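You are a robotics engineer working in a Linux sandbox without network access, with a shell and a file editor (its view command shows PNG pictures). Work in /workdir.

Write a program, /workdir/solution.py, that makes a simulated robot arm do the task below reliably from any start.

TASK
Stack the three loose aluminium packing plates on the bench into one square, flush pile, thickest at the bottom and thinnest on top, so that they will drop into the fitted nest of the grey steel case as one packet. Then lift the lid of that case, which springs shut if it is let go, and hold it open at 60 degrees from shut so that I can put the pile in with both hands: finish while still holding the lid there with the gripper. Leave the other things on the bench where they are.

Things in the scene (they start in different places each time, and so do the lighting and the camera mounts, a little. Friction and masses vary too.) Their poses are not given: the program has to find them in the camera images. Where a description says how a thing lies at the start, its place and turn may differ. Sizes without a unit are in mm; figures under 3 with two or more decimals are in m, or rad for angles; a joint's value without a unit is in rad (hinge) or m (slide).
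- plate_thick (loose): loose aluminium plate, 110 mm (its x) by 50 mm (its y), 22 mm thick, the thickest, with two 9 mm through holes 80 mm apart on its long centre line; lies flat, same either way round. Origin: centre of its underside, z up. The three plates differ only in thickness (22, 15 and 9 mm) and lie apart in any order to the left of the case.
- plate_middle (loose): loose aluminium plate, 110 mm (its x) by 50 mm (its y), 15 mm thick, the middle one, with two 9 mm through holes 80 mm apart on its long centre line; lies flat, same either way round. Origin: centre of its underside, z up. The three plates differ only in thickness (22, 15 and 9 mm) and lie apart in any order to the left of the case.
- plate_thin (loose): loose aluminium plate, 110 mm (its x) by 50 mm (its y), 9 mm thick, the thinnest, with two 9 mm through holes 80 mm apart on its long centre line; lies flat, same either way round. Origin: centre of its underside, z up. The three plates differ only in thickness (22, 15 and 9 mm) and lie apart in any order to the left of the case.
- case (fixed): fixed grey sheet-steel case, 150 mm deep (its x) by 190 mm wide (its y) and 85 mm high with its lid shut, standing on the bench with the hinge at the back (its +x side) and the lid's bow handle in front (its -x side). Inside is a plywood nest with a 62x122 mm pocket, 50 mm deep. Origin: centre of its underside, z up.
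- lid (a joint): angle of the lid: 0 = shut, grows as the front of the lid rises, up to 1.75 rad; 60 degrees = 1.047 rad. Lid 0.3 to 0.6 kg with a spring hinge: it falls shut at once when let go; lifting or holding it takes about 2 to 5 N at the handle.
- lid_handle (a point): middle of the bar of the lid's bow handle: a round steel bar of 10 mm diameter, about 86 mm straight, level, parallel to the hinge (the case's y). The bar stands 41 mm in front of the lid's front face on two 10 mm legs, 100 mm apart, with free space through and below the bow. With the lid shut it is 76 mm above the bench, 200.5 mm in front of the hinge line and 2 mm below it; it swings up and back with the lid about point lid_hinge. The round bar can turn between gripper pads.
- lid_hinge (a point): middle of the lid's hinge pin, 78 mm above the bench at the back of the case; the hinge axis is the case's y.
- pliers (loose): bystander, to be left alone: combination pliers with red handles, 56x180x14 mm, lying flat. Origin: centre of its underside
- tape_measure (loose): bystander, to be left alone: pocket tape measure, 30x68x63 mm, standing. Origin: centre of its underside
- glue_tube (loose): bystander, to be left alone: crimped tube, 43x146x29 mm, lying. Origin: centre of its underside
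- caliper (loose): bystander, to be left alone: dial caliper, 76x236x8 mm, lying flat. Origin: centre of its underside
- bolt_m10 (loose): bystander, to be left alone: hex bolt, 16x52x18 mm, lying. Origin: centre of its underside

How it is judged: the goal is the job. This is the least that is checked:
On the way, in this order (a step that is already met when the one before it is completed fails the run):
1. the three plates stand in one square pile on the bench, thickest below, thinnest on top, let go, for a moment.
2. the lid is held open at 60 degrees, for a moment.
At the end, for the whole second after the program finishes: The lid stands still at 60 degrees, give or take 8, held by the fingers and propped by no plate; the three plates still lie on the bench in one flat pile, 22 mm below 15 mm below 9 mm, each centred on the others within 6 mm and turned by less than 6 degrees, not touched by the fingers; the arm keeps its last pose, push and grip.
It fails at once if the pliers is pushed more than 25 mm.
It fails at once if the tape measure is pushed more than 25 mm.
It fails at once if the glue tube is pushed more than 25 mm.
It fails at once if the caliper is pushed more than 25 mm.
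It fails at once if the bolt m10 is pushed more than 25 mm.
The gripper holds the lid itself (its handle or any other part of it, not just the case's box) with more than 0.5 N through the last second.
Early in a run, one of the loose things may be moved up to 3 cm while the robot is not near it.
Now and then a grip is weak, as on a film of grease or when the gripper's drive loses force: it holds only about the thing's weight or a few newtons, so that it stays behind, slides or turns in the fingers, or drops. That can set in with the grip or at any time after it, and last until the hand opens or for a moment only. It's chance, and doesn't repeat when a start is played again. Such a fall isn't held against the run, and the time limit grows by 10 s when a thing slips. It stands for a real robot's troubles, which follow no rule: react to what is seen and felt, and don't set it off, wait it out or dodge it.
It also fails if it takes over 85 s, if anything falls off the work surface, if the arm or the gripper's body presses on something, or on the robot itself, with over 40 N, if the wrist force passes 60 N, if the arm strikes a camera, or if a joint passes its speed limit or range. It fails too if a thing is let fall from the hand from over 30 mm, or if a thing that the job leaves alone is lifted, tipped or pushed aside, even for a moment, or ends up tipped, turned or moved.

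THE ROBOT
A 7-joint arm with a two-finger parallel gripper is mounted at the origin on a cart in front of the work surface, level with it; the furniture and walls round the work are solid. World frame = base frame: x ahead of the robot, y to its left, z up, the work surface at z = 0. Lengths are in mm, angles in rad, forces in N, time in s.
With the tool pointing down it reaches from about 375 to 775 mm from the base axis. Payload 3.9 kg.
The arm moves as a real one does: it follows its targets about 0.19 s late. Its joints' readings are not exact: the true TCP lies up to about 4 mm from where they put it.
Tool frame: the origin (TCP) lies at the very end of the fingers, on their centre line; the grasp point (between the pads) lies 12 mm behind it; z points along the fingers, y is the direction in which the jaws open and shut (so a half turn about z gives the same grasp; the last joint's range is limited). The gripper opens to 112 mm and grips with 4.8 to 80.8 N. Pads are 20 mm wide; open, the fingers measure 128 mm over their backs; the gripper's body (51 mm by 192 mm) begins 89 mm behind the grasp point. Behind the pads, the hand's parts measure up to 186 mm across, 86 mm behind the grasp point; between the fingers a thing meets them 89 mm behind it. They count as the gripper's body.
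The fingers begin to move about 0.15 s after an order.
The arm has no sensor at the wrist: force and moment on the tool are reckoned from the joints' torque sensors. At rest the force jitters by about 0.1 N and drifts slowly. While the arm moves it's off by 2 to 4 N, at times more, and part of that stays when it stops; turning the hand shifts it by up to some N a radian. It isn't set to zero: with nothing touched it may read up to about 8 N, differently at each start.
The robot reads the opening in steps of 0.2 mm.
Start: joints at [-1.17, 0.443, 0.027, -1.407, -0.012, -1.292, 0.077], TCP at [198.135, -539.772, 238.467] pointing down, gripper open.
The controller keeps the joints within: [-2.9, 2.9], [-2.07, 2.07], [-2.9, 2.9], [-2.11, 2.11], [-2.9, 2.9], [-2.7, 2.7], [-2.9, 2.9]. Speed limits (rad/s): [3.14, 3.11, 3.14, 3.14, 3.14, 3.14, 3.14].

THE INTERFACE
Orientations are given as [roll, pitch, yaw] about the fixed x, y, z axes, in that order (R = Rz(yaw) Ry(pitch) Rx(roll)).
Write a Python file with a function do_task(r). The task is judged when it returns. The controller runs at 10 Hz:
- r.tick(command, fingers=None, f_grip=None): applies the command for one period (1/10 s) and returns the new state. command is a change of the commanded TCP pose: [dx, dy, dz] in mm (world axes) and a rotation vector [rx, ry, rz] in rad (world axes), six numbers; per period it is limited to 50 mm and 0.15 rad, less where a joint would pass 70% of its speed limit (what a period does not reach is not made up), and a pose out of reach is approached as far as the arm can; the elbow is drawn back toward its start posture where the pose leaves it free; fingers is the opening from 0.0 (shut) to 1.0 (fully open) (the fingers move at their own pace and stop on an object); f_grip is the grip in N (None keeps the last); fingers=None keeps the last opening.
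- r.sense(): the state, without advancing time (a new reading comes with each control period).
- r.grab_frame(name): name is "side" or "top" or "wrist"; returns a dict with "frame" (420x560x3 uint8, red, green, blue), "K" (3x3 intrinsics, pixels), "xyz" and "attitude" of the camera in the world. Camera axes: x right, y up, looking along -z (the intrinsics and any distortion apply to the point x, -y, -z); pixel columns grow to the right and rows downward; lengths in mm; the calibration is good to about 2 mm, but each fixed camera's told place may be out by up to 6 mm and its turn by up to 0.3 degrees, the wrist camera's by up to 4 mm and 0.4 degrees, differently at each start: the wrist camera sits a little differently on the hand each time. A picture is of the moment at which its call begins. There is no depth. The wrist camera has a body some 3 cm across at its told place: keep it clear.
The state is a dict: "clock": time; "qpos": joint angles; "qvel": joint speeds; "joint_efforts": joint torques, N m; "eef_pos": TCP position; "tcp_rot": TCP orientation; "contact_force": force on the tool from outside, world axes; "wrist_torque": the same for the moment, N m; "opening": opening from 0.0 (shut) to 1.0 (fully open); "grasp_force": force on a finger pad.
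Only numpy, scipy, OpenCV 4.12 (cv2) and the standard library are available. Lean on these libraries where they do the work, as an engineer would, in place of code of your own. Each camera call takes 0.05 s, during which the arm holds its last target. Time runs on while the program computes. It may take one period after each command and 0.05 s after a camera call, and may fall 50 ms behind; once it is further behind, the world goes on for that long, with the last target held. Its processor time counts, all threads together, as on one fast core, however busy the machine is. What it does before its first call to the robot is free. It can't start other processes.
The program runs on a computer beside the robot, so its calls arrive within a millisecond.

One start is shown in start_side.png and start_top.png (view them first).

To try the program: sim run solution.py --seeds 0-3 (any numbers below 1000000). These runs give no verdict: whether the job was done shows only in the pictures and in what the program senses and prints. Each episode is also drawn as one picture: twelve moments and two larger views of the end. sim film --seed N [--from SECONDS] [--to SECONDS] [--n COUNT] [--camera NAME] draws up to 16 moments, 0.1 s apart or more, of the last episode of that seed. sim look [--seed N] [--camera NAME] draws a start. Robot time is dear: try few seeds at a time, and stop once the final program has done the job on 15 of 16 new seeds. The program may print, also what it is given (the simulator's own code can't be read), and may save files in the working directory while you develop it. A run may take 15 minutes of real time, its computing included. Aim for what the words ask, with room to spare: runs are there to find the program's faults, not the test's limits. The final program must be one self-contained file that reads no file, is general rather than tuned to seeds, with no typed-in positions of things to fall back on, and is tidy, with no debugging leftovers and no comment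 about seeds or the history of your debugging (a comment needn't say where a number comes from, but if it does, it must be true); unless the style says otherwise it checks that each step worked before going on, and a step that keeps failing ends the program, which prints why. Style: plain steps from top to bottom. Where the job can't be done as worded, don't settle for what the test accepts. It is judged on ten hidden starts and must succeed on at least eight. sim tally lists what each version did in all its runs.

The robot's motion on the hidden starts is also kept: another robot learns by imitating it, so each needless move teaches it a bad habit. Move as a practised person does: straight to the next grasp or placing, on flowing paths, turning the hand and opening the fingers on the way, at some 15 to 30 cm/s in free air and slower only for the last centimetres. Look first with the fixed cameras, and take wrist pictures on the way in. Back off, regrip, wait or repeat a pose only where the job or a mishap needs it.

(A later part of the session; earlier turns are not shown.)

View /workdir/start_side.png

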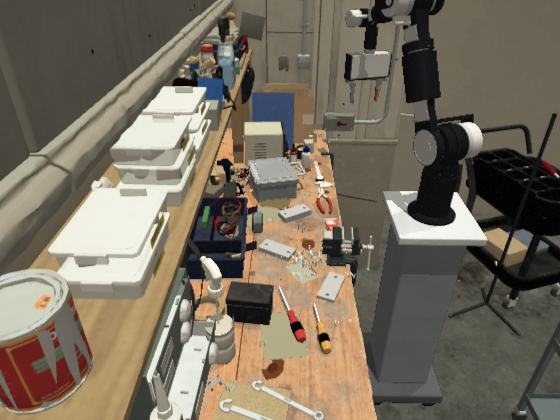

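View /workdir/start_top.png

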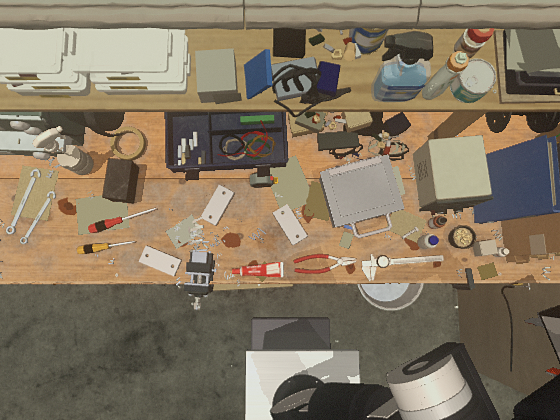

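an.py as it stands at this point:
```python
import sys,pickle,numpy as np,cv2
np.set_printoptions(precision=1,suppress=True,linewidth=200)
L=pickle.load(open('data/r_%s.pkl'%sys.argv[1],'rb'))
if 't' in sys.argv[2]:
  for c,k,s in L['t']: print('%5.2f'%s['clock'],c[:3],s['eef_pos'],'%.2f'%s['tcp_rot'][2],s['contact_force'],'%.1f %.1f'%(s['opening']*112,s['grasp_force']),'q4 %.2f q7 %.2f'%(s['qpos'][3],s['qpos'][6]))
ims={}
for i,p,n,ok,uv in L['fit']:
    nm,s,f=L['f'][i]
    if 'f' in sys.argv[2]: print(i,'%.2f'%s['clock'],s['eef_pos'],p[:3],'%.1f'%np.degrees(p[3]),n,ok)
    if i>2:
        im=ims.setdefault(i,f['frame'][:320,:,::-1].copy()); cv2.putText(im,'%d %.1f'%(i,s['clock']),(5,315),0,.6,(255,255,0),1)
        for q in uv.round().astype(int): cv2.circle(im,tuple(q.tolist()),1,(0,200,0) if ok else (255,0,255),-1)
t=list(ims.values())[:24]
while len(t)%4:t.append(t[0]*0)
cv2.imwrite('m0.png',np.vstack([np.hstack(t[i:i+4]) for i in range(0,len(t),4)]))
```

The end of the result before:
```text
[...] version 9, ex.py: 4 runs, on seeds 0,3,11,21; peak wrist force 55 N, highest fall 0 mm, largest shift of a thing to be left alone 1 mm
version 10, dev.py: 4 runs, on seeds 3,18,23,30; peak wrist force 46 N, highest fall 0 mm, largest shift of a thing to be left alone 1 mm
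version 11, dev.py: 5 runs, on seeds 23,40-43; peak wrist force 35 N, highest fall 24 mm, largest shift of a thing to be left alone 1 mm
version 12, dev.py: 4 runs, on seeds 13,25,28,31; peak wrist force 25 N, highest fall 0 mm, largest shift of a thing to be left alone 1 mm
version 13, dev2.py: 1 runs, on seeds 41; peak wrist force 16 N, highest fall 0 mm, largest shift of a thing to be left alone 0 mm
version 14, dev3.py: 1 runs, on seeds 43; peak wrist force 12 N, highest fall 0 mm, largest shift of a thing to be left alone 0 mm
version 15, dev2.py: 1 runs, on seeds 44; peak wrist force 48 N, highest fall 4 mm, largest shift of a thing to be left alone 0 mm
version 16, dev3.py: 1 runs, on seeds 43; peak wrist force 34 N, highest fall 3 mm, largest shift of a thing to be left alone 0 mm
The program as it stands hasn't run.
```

```bash
cd /workdir && python an.py 103833 f | awk '{print}' | head -150; cp m0.png m1.png
```

View /workdir/m1.png

```text
2 0.15 [ 198.1 -539.4  237.8] [ 547.6 -158.9   85. ] 27.1 48 True
2 0.15 [ 198.1 -539.4  237.8] [568.3  55.6  15. ] 119.7 71 True
2 0.15 [ 198.1 -539.4  237.8] [443.8 401.   15. ] 166.5 68 True
2 0.15 [ 198.1 -539.4  237.8] [505.7 264.5  15. ] 27.4 70 True
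3 3.33 [499.9  77.7 210.7] [506.7 264.6  13.7] 27.3 53 True
3 3.33 [499.9  77.7 210.7] [506.8 264.4  13.9] 27.4 55 True
4 3.98 [504.7 238.3 107.9] [508.1 265.3  12.6] 28.1 44 True
4 3.98 [504.7 238.3 107.9] [508.1 265.4  12.5] 27.9 44 True
5 6.53 [526.2 199.9  97.1] [525.9 207.2 108.4] 1.7 27 True
5 6.53 [526.2 199.9  97.1] [566.8  56.   20.9] 120.9 6 False
5 6.53 [526.2 199.9  97.1] [568.9  34.8  20.9] 119.9 36 True
6 6.88 [539.7 155.9  99.6] [539.1 163.1 112.9] -16.9 27 True
6 6.88 [539.7 155.9  99.6] [568.7  35.3  22. ] 119.8 51 True
6 6.88 [539.7 155.9  99.6] [568.7  35.3  22. ] 119.8 51 True
7 9.63 [539.2  92.7  73.9] [567.7  35.5  37. ] -59.4 15 False
7 9.63 [539.2  92.7  73.9] [563.   38.8  36.8] -54.0 25 False
7 9.63 [539.2  92.7  73.9] [566.   40.2  36.9] -60.5 15 False
7 9.63 [539.2  92.7  73.9] [566.   38.8  37. ] -59.5 20 False
7 9.63 [539.2  92.7  73.9] [569.9  32.6  37. ] -58.4 5 False
7 9.63 [539.2  92.7  73.9] [570.8  30.8  37. ] -58.0 8 False
8 10.08 [541.3  93.2 117.6] [564.7  35.4  21.7] -53.8 42 True
8 10.08 [541.3  93.2 117.6] [565.6  34.   24.5] -53.8 40 True
8 10.08 [541.3  93.2 117.6] [563.8  36.8  25.1] -53.7 40 True
8 10.08 [541.3  93.2 117.6] [564.9  35.6  23.8] -53.6 18 False
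8 10.08 [541.3  93.2 117.6] [567.8  37.3  17.2] -54.1 29 False
8 10.08 [541.3  93.2 117.6] [583.1  10.2  20.7] -53.8 24 False
8 10.08 [541.3  93.2 117.6] [582.8  10.7  19.1] -53.9 21 False
8 10.08 [541.3  93.2 117.6] [582.6  10.9  21.2] -53.9 22 False
8 10.08 [541.3  93.2 117.6] [578.8  13.3  37.6] -53.8 24 False
8 10.08 [541.3  93.2 117.6] [586.7   9.8  10.4] -56.5 9 False
8 10.08 [541.3  93.2 117.6] [550.3  62.3  20.7] -61.1 21 False
8 10.08 [541.3  93.2 117.6] [550.   62.4  15.5] -61.4 20 False
8 10.08 [541.3  93.2 117.6] [549.5  64.8  19.8] -61.4 20 False
8 10.08 [541.3  93.2 117.6] [548.3  63.3  13.9] -62.7 14 False
8 10.08 [541.3  93.2 117.6] [549.8  62.2  19.2] -60.0 10 False
8 10.08 [541.3  93.2 117.6] [532.9  86.1  18.4] -60.5 11 False
8 10.08 [541.3  93.2 117.6] [531.   86.6  23.3] -58.9 8 False
8 10.08 [541.3  93.2 117.6] [527.4  86.4  16.8] -53.9 17 False
8 10.08 [541.3  93.2 117.6] [528.9  91.   11.3] -62.0 7 False
8 10.08 [541.3  93.2 117.6] [532.2  90.2  15.2] -60.1 7 False
8 10.08 [541.3  93.2 117.6] [564.6  35.4  21.9] -53.8 42 True
8 10.08 [541.3  93.2 117.6] [565.2  33.9  27.1] -53.0 38 True
8 10.08 [541.3  93.2 117.6] [563.7  36.9  25.9] -53.7 41 True
8 10.08 [541.3  93.2 117.6] [562.3  35.9  38.1] -53.7 35 False
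8 10.08 [541.3  93.2 117.6] [561.4  39.2  48.3] -54.0 29 False
8 10.08 [541.3  93.2 117.6] [540.1  70.8  34.3] -60.0 14 False
8 10.08 [541.3  93.2 117.6] [540.9  69.7  32.9] -58.8 10 False
8 10.08 [541.3  93.2 117.6] [540.1  73.6  34.9] -59.9 10 False
8 10.08 [541.3  93.2 117.6] [540.2  71.3  34.4] -59.5 8 False
8 10.08 [541.3  93.2 117.6] [541.2  69.8  37.6] -57.5 8 False
8 10.08 [541.3  93.2 117.6] [460.6  -6.3  39.3] -63.6 4 False
8 10.08 [541.3  93.2 117.6] [582.9  10.4  21.7] -53.8 23 False
8 10.08 [541.3  93.2 117.6] [583.4   9.7  21.8] -54.3 21 False
8 10.08 [541.3  93.2 117.6] [582.5  11.1  24.2] -53.6 21 False
8 10.08 [541.3  93.2 117.6] [578.6  13.5  38.5] -53.8 24 False
8 10.08 [541.3  93.2 117.6] [579.5  14.3  48.7] -53.7 16 False
9 11.83 [550.1  35.1 200.7] [563.7  35.3  20.4] -53.9 50 True
9 11.83 [550.1  35.1 200.7] [564.4  34.6  18.2] -53.0 47 True
9 11.83 [550.1  35.1 200.7] [563.7  34.6  22.6] -55.2 40 True
9 11.83 [550.1  35.1 200.7] [562.5  34.2  25.5] -53.6 32 False
9 11.83 [550.1  35.1 200.7] [564.6  36.3   9.5] -56.2 17 False
9 11.83 [550.1  35.1 200.7] [545.3 -80.1  14.5] 27.9 25 False
9 11.83 [550.1  35.1 200.7] [546.2  60.3  19. ] -66.3 19 False
9 11.83 [550.1  35.1 200.7] [544.9  61.6   8.9] -66.8 18 False
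9 11.83 [550.1  35.1 200.7] [544.8  63.3  17.9] -65.9 20 False
9 11.83 [550.1  35.1 200.7] [545.   61.9  12.6] -66.1 16 False
9 11.83 [550.1  35.1 200.7] [545.8  60.9  15.8] -65.8 17 False
9 11.83 [550.1  35.1 200.7] [648.1  17.8  14.5] 22.8 29 False
9 11.83 [550.1  35.1 200.7] [650.6  18.6   9.2] 22.6 22 False
9 11.83 [550.1  35.1 200.7] [646.5  17.   11.6] 23.3 26 False
9 11.83 [550.1  35.1 200.7] [649.7  15.9  12.5] 23.0 24 False
9 11.83 [550.1  35.1 200.7] [648.  16.  15.] 22.9 19 False
9 11.83 [550.1  35.1 200.7] [563.7  35.2  21.4] -53.9 50 True
9 11.83 [550.1  35.1 200.7] [564.3  34.4  19.5] -53.0 48 True
9 11.83 [550.1  35.1 200.7] [563.6  34.3  25.1] -55.3 39 True
9 11.83 [550.1  35.1 200.7] [562.2  33.8  32.8] -53.6 36 True
9 11.83 [550.1  35.1 200.7] [563.5  35.   40.9] -54.6 22 False
9 11.83 [550.1  35.1 200.7] [547.9 -78.   37.9] 27.9 28 False
9 11.83 [550.1  35.1 200.7] [618.8  11.5  38.9] 15.0 10 False
9 11.83 [550.1  35.1 200.7] [617.9  10.5  35. ] 15.2 9 False
9 11.83 [550.1  35.1 200.7] [619.3   9.6  36.8] 18.3 7 False
9 11.83 [550.1  35.1 200.7] [616.9  11.   34.1] 13.8 11 False
9 11.83 [550.1  35.1 200.7] [620.6  11.4  42.1] 15.8 7 False
9 11.83 [550.1  35.1 200.7] [585.7   1.2  27.3] 11.9 17 False
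9 11.83 [550.1  35.1 200.7] [587.7   1.2  32.7] 11.7 12 False
9 11.83 [550.1  35.1 200.7] [590.9   3.7  29.6] 12.2 17 False
9 11.83 [550.1  35.1 200.7] [585.8   1.5  30.9] 9.4 13 False
9 11.83 [550.1  35.1 200.7] [586.2   1.6  37.9] 10.5 19 False
10 12.31 [550.5  34.6 200.5] [562.2  33.9  32.8] -53.6 35 False
10 12.31 [550.5  34.6 200.5] [562.2  33.8  32.8] -53.7 35 False
11 12.66 [569.8  15.8 187.7] [563.   32.9  32.7] -53.7 39 True
11 12.66 [569.8  15.8 187.7] [563.   32.9  32.8] -53.7 36 True
12 16.21 [588.8  -2.1  23.3] [579.3 -84.   14.6] -61.9 17 False
12 16.21 [588.8  -2.1  23.3] [578.7 -82.8  13. ] -62.3 19 False
12 16.21 [588.8  -2.1  23.3] [580.3 -85.6  17.7] -61.5 19 False
12 16.21 [588.8  -2.1  23.3] [577.6 -84.8  16.5] -59.2 12 False
12 16.21 [588.8  -2.1  23.3] [578.3 -85.2  19.4] -57.8 13 False
12 16.21 [588.8  -2.1  23.3] [645.8  13.1  16.4] 23.1 17 False
12 16.21 [588.8  -2.1  23.3] [644.5  12.4  16.7] 24.5 14 False
12 16.21 [588.8  -2.1  23.3] [646.1  14.4  15.1] 23.2 13 False
12 16.21 [588.8  -2.1  23.3] [645.5  13.2  14. ] 22.8 24 False
12 16.21 [588.8  -2.1  23.3] [645.   14.2  13.5] 24.1 10 False
12 16.21 [588.8  -2.1  23.3] [538.  -75.8  14.6] 36.1 10 False
12 16.21 [588.8  -2.1  23.3] [538.7 -75.9  17.3] 37.1 11 False
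12 16.21 [588.8  -2.1  23.3] [536.6 -73.4   5.2] 33.4 14 False
12 16.21 [588.8  -2.1  23.3] [539.3 -77.4  18.2] 36.3 13 False
12 16.21 [588.8  -2.1  23.3] [538.1 -72.4  14.8] 33.2 9 False
12 16.21 [588.8  -2.1  23.3] [ 543.  -105.9   16.3] -61.8 12 False
12 16.21 [588.8  -2.1  23.3] [576.8 -95.5  39.1] -62.0 14 False
12 16.21 [588.8  -2.1  23.3] [543.3 -80.   36.6] 36.0 8 False
12 16.21 [588.8  -2.1  23.3] [543.2 -81.1  40.6] 38.3 11 False
12 16.21 [588.8  -2.1  23.3] [543.5 -79.9  36.1] 33.5 10 False
12 16.21 [588.8  -2.1  23.3] [544.2 -80.2  36.4] 35.6 9 False
12 16.21 [588.8  -2.1  23.3] [543.9 -79.4  38.7] 29.2 11 False
12 16.21 [588.8  -2.1  23.3] [636.    5.3  35.9] 22.8 18 False
12 16.21 [588.8  -2.1  23.3] [635.6   7.1  34.5] 20.2 7 False
12 16.21 [588.8  -2.1  23.3] [636.4   5.7  34.6] 21.1 12 False
12 16.21 [588.8  -2.1  23.3] [635.8   5.   35.9] 22.8 20 False
12 16.21 [588.8  -2.1  23.3] [638.1   7.   31.2] 19.7 6 False
12 16.21 [588.8  -2.1  23.3] [581.9 -65.3  39.5] 0.3 14 False
13 18.00 [549.9  32.2 200.3] [564.4  36.   20.4] -53.4 48 True
13 18.00 [549.9  32.2 200.3] [564.9  35.4  18. ] -52.7 49 True
13 18.00 [549.9  32.2 200.3] [564.6  35.2  24.1] -54.3 36 True
13 18.00 [549.9  32.2 200.3] [563.1  34.6  28.5] -53.3 35 False
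13 18.00 [549.9  32.2 200.3] [564.   35.6  21.6] -55.1 19 False
13 18.00 [549.9  32.2 200.3] [543.8 -79.9  13.4] 27.9 26 False
13 18.00 [549.9  32.2 200.3] [523.1 106.5  14.5] -64.8 13 False
13 18.00 [549.9  32.2 200.3] [523.4 106.3  19.4] -65.0 14 False
13 18.00 [549.9  32.2 200.3] [522.7 104.6  12.2] -63.3 15 False
13 18.00 [549.9  32.2 200.3] [524.6 106.2  17.5] -68.1 14 False
13 18.00 [549.9  32.2 200.3] [525.6 107.2  13.9] -67.5 12 False
13 18.00 [549.9  32.2 200.3] [649.   17.9  13.2] 22.7 31 False
13 18.00 [549.9  32.2 200.3] [649.   17.9  11.4] 22.7 24 False
13 18.00 [549.9  32.2 200.3] [649.8  17.9   4.3] 23.0 33 False
13 18.00 [549.9  32.2 200.3] [648.8  15.4  14.4] 22.8 27 False
13 18.00 [549.9  32.2 200.3] [649.5  16.1  13.7] 22.7 20 False
13 18.00 [549.9  32.2 200.3] [564.4  35.8  21.8] -53.4 49 True
13 18.00 [549.9  32.2 200.3] [565.   35.3  19. ] -52.6 47 True
13 18.00 [549.9  32.2 200.3] [564.7  34.8  30.1] -53.7 38 True
13 18.00 [549.9  32.2 200.3] [563.   34.4  32.1] -53.1 38 True
13 18.00 [549.9  32.2 200.3] [564.   35.1  44.8] -54.0 25 False
13 18.00 [549.9  32.2 200.3] [546.8 -77.8  37.9] 27.9 28 False
13 18.00 [549.9  32.2 200.3] [524.5 100.5  34.6] -64.8 15 False
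13 18.00 [549.9  32.2 200.3] [523.7 102.   32.8] -64.1 14 False
13 18.00 [549.9  32.2 200.3] [525.9  98.8  34.3] -66.0 16 False
13 18.00 [549.9  32.2 200.3] [523.8 100.   34.8] -63.4 16 False
13 18.00 [549.9  32.2 200.3] [525.2  99.2  39.9] -64.9 14 False
13 18.00 [549.9  32.2 200.3] [622.9   7.7  40.6] 22.7 17 False
13 18.00 [549.9  32.2 200.3] [624.5   8.3  43. ] 22.6 16 False
13 18.00 [549.9  32.2 200.3] [622.    8.6  35.4] 20.8 11 False
```

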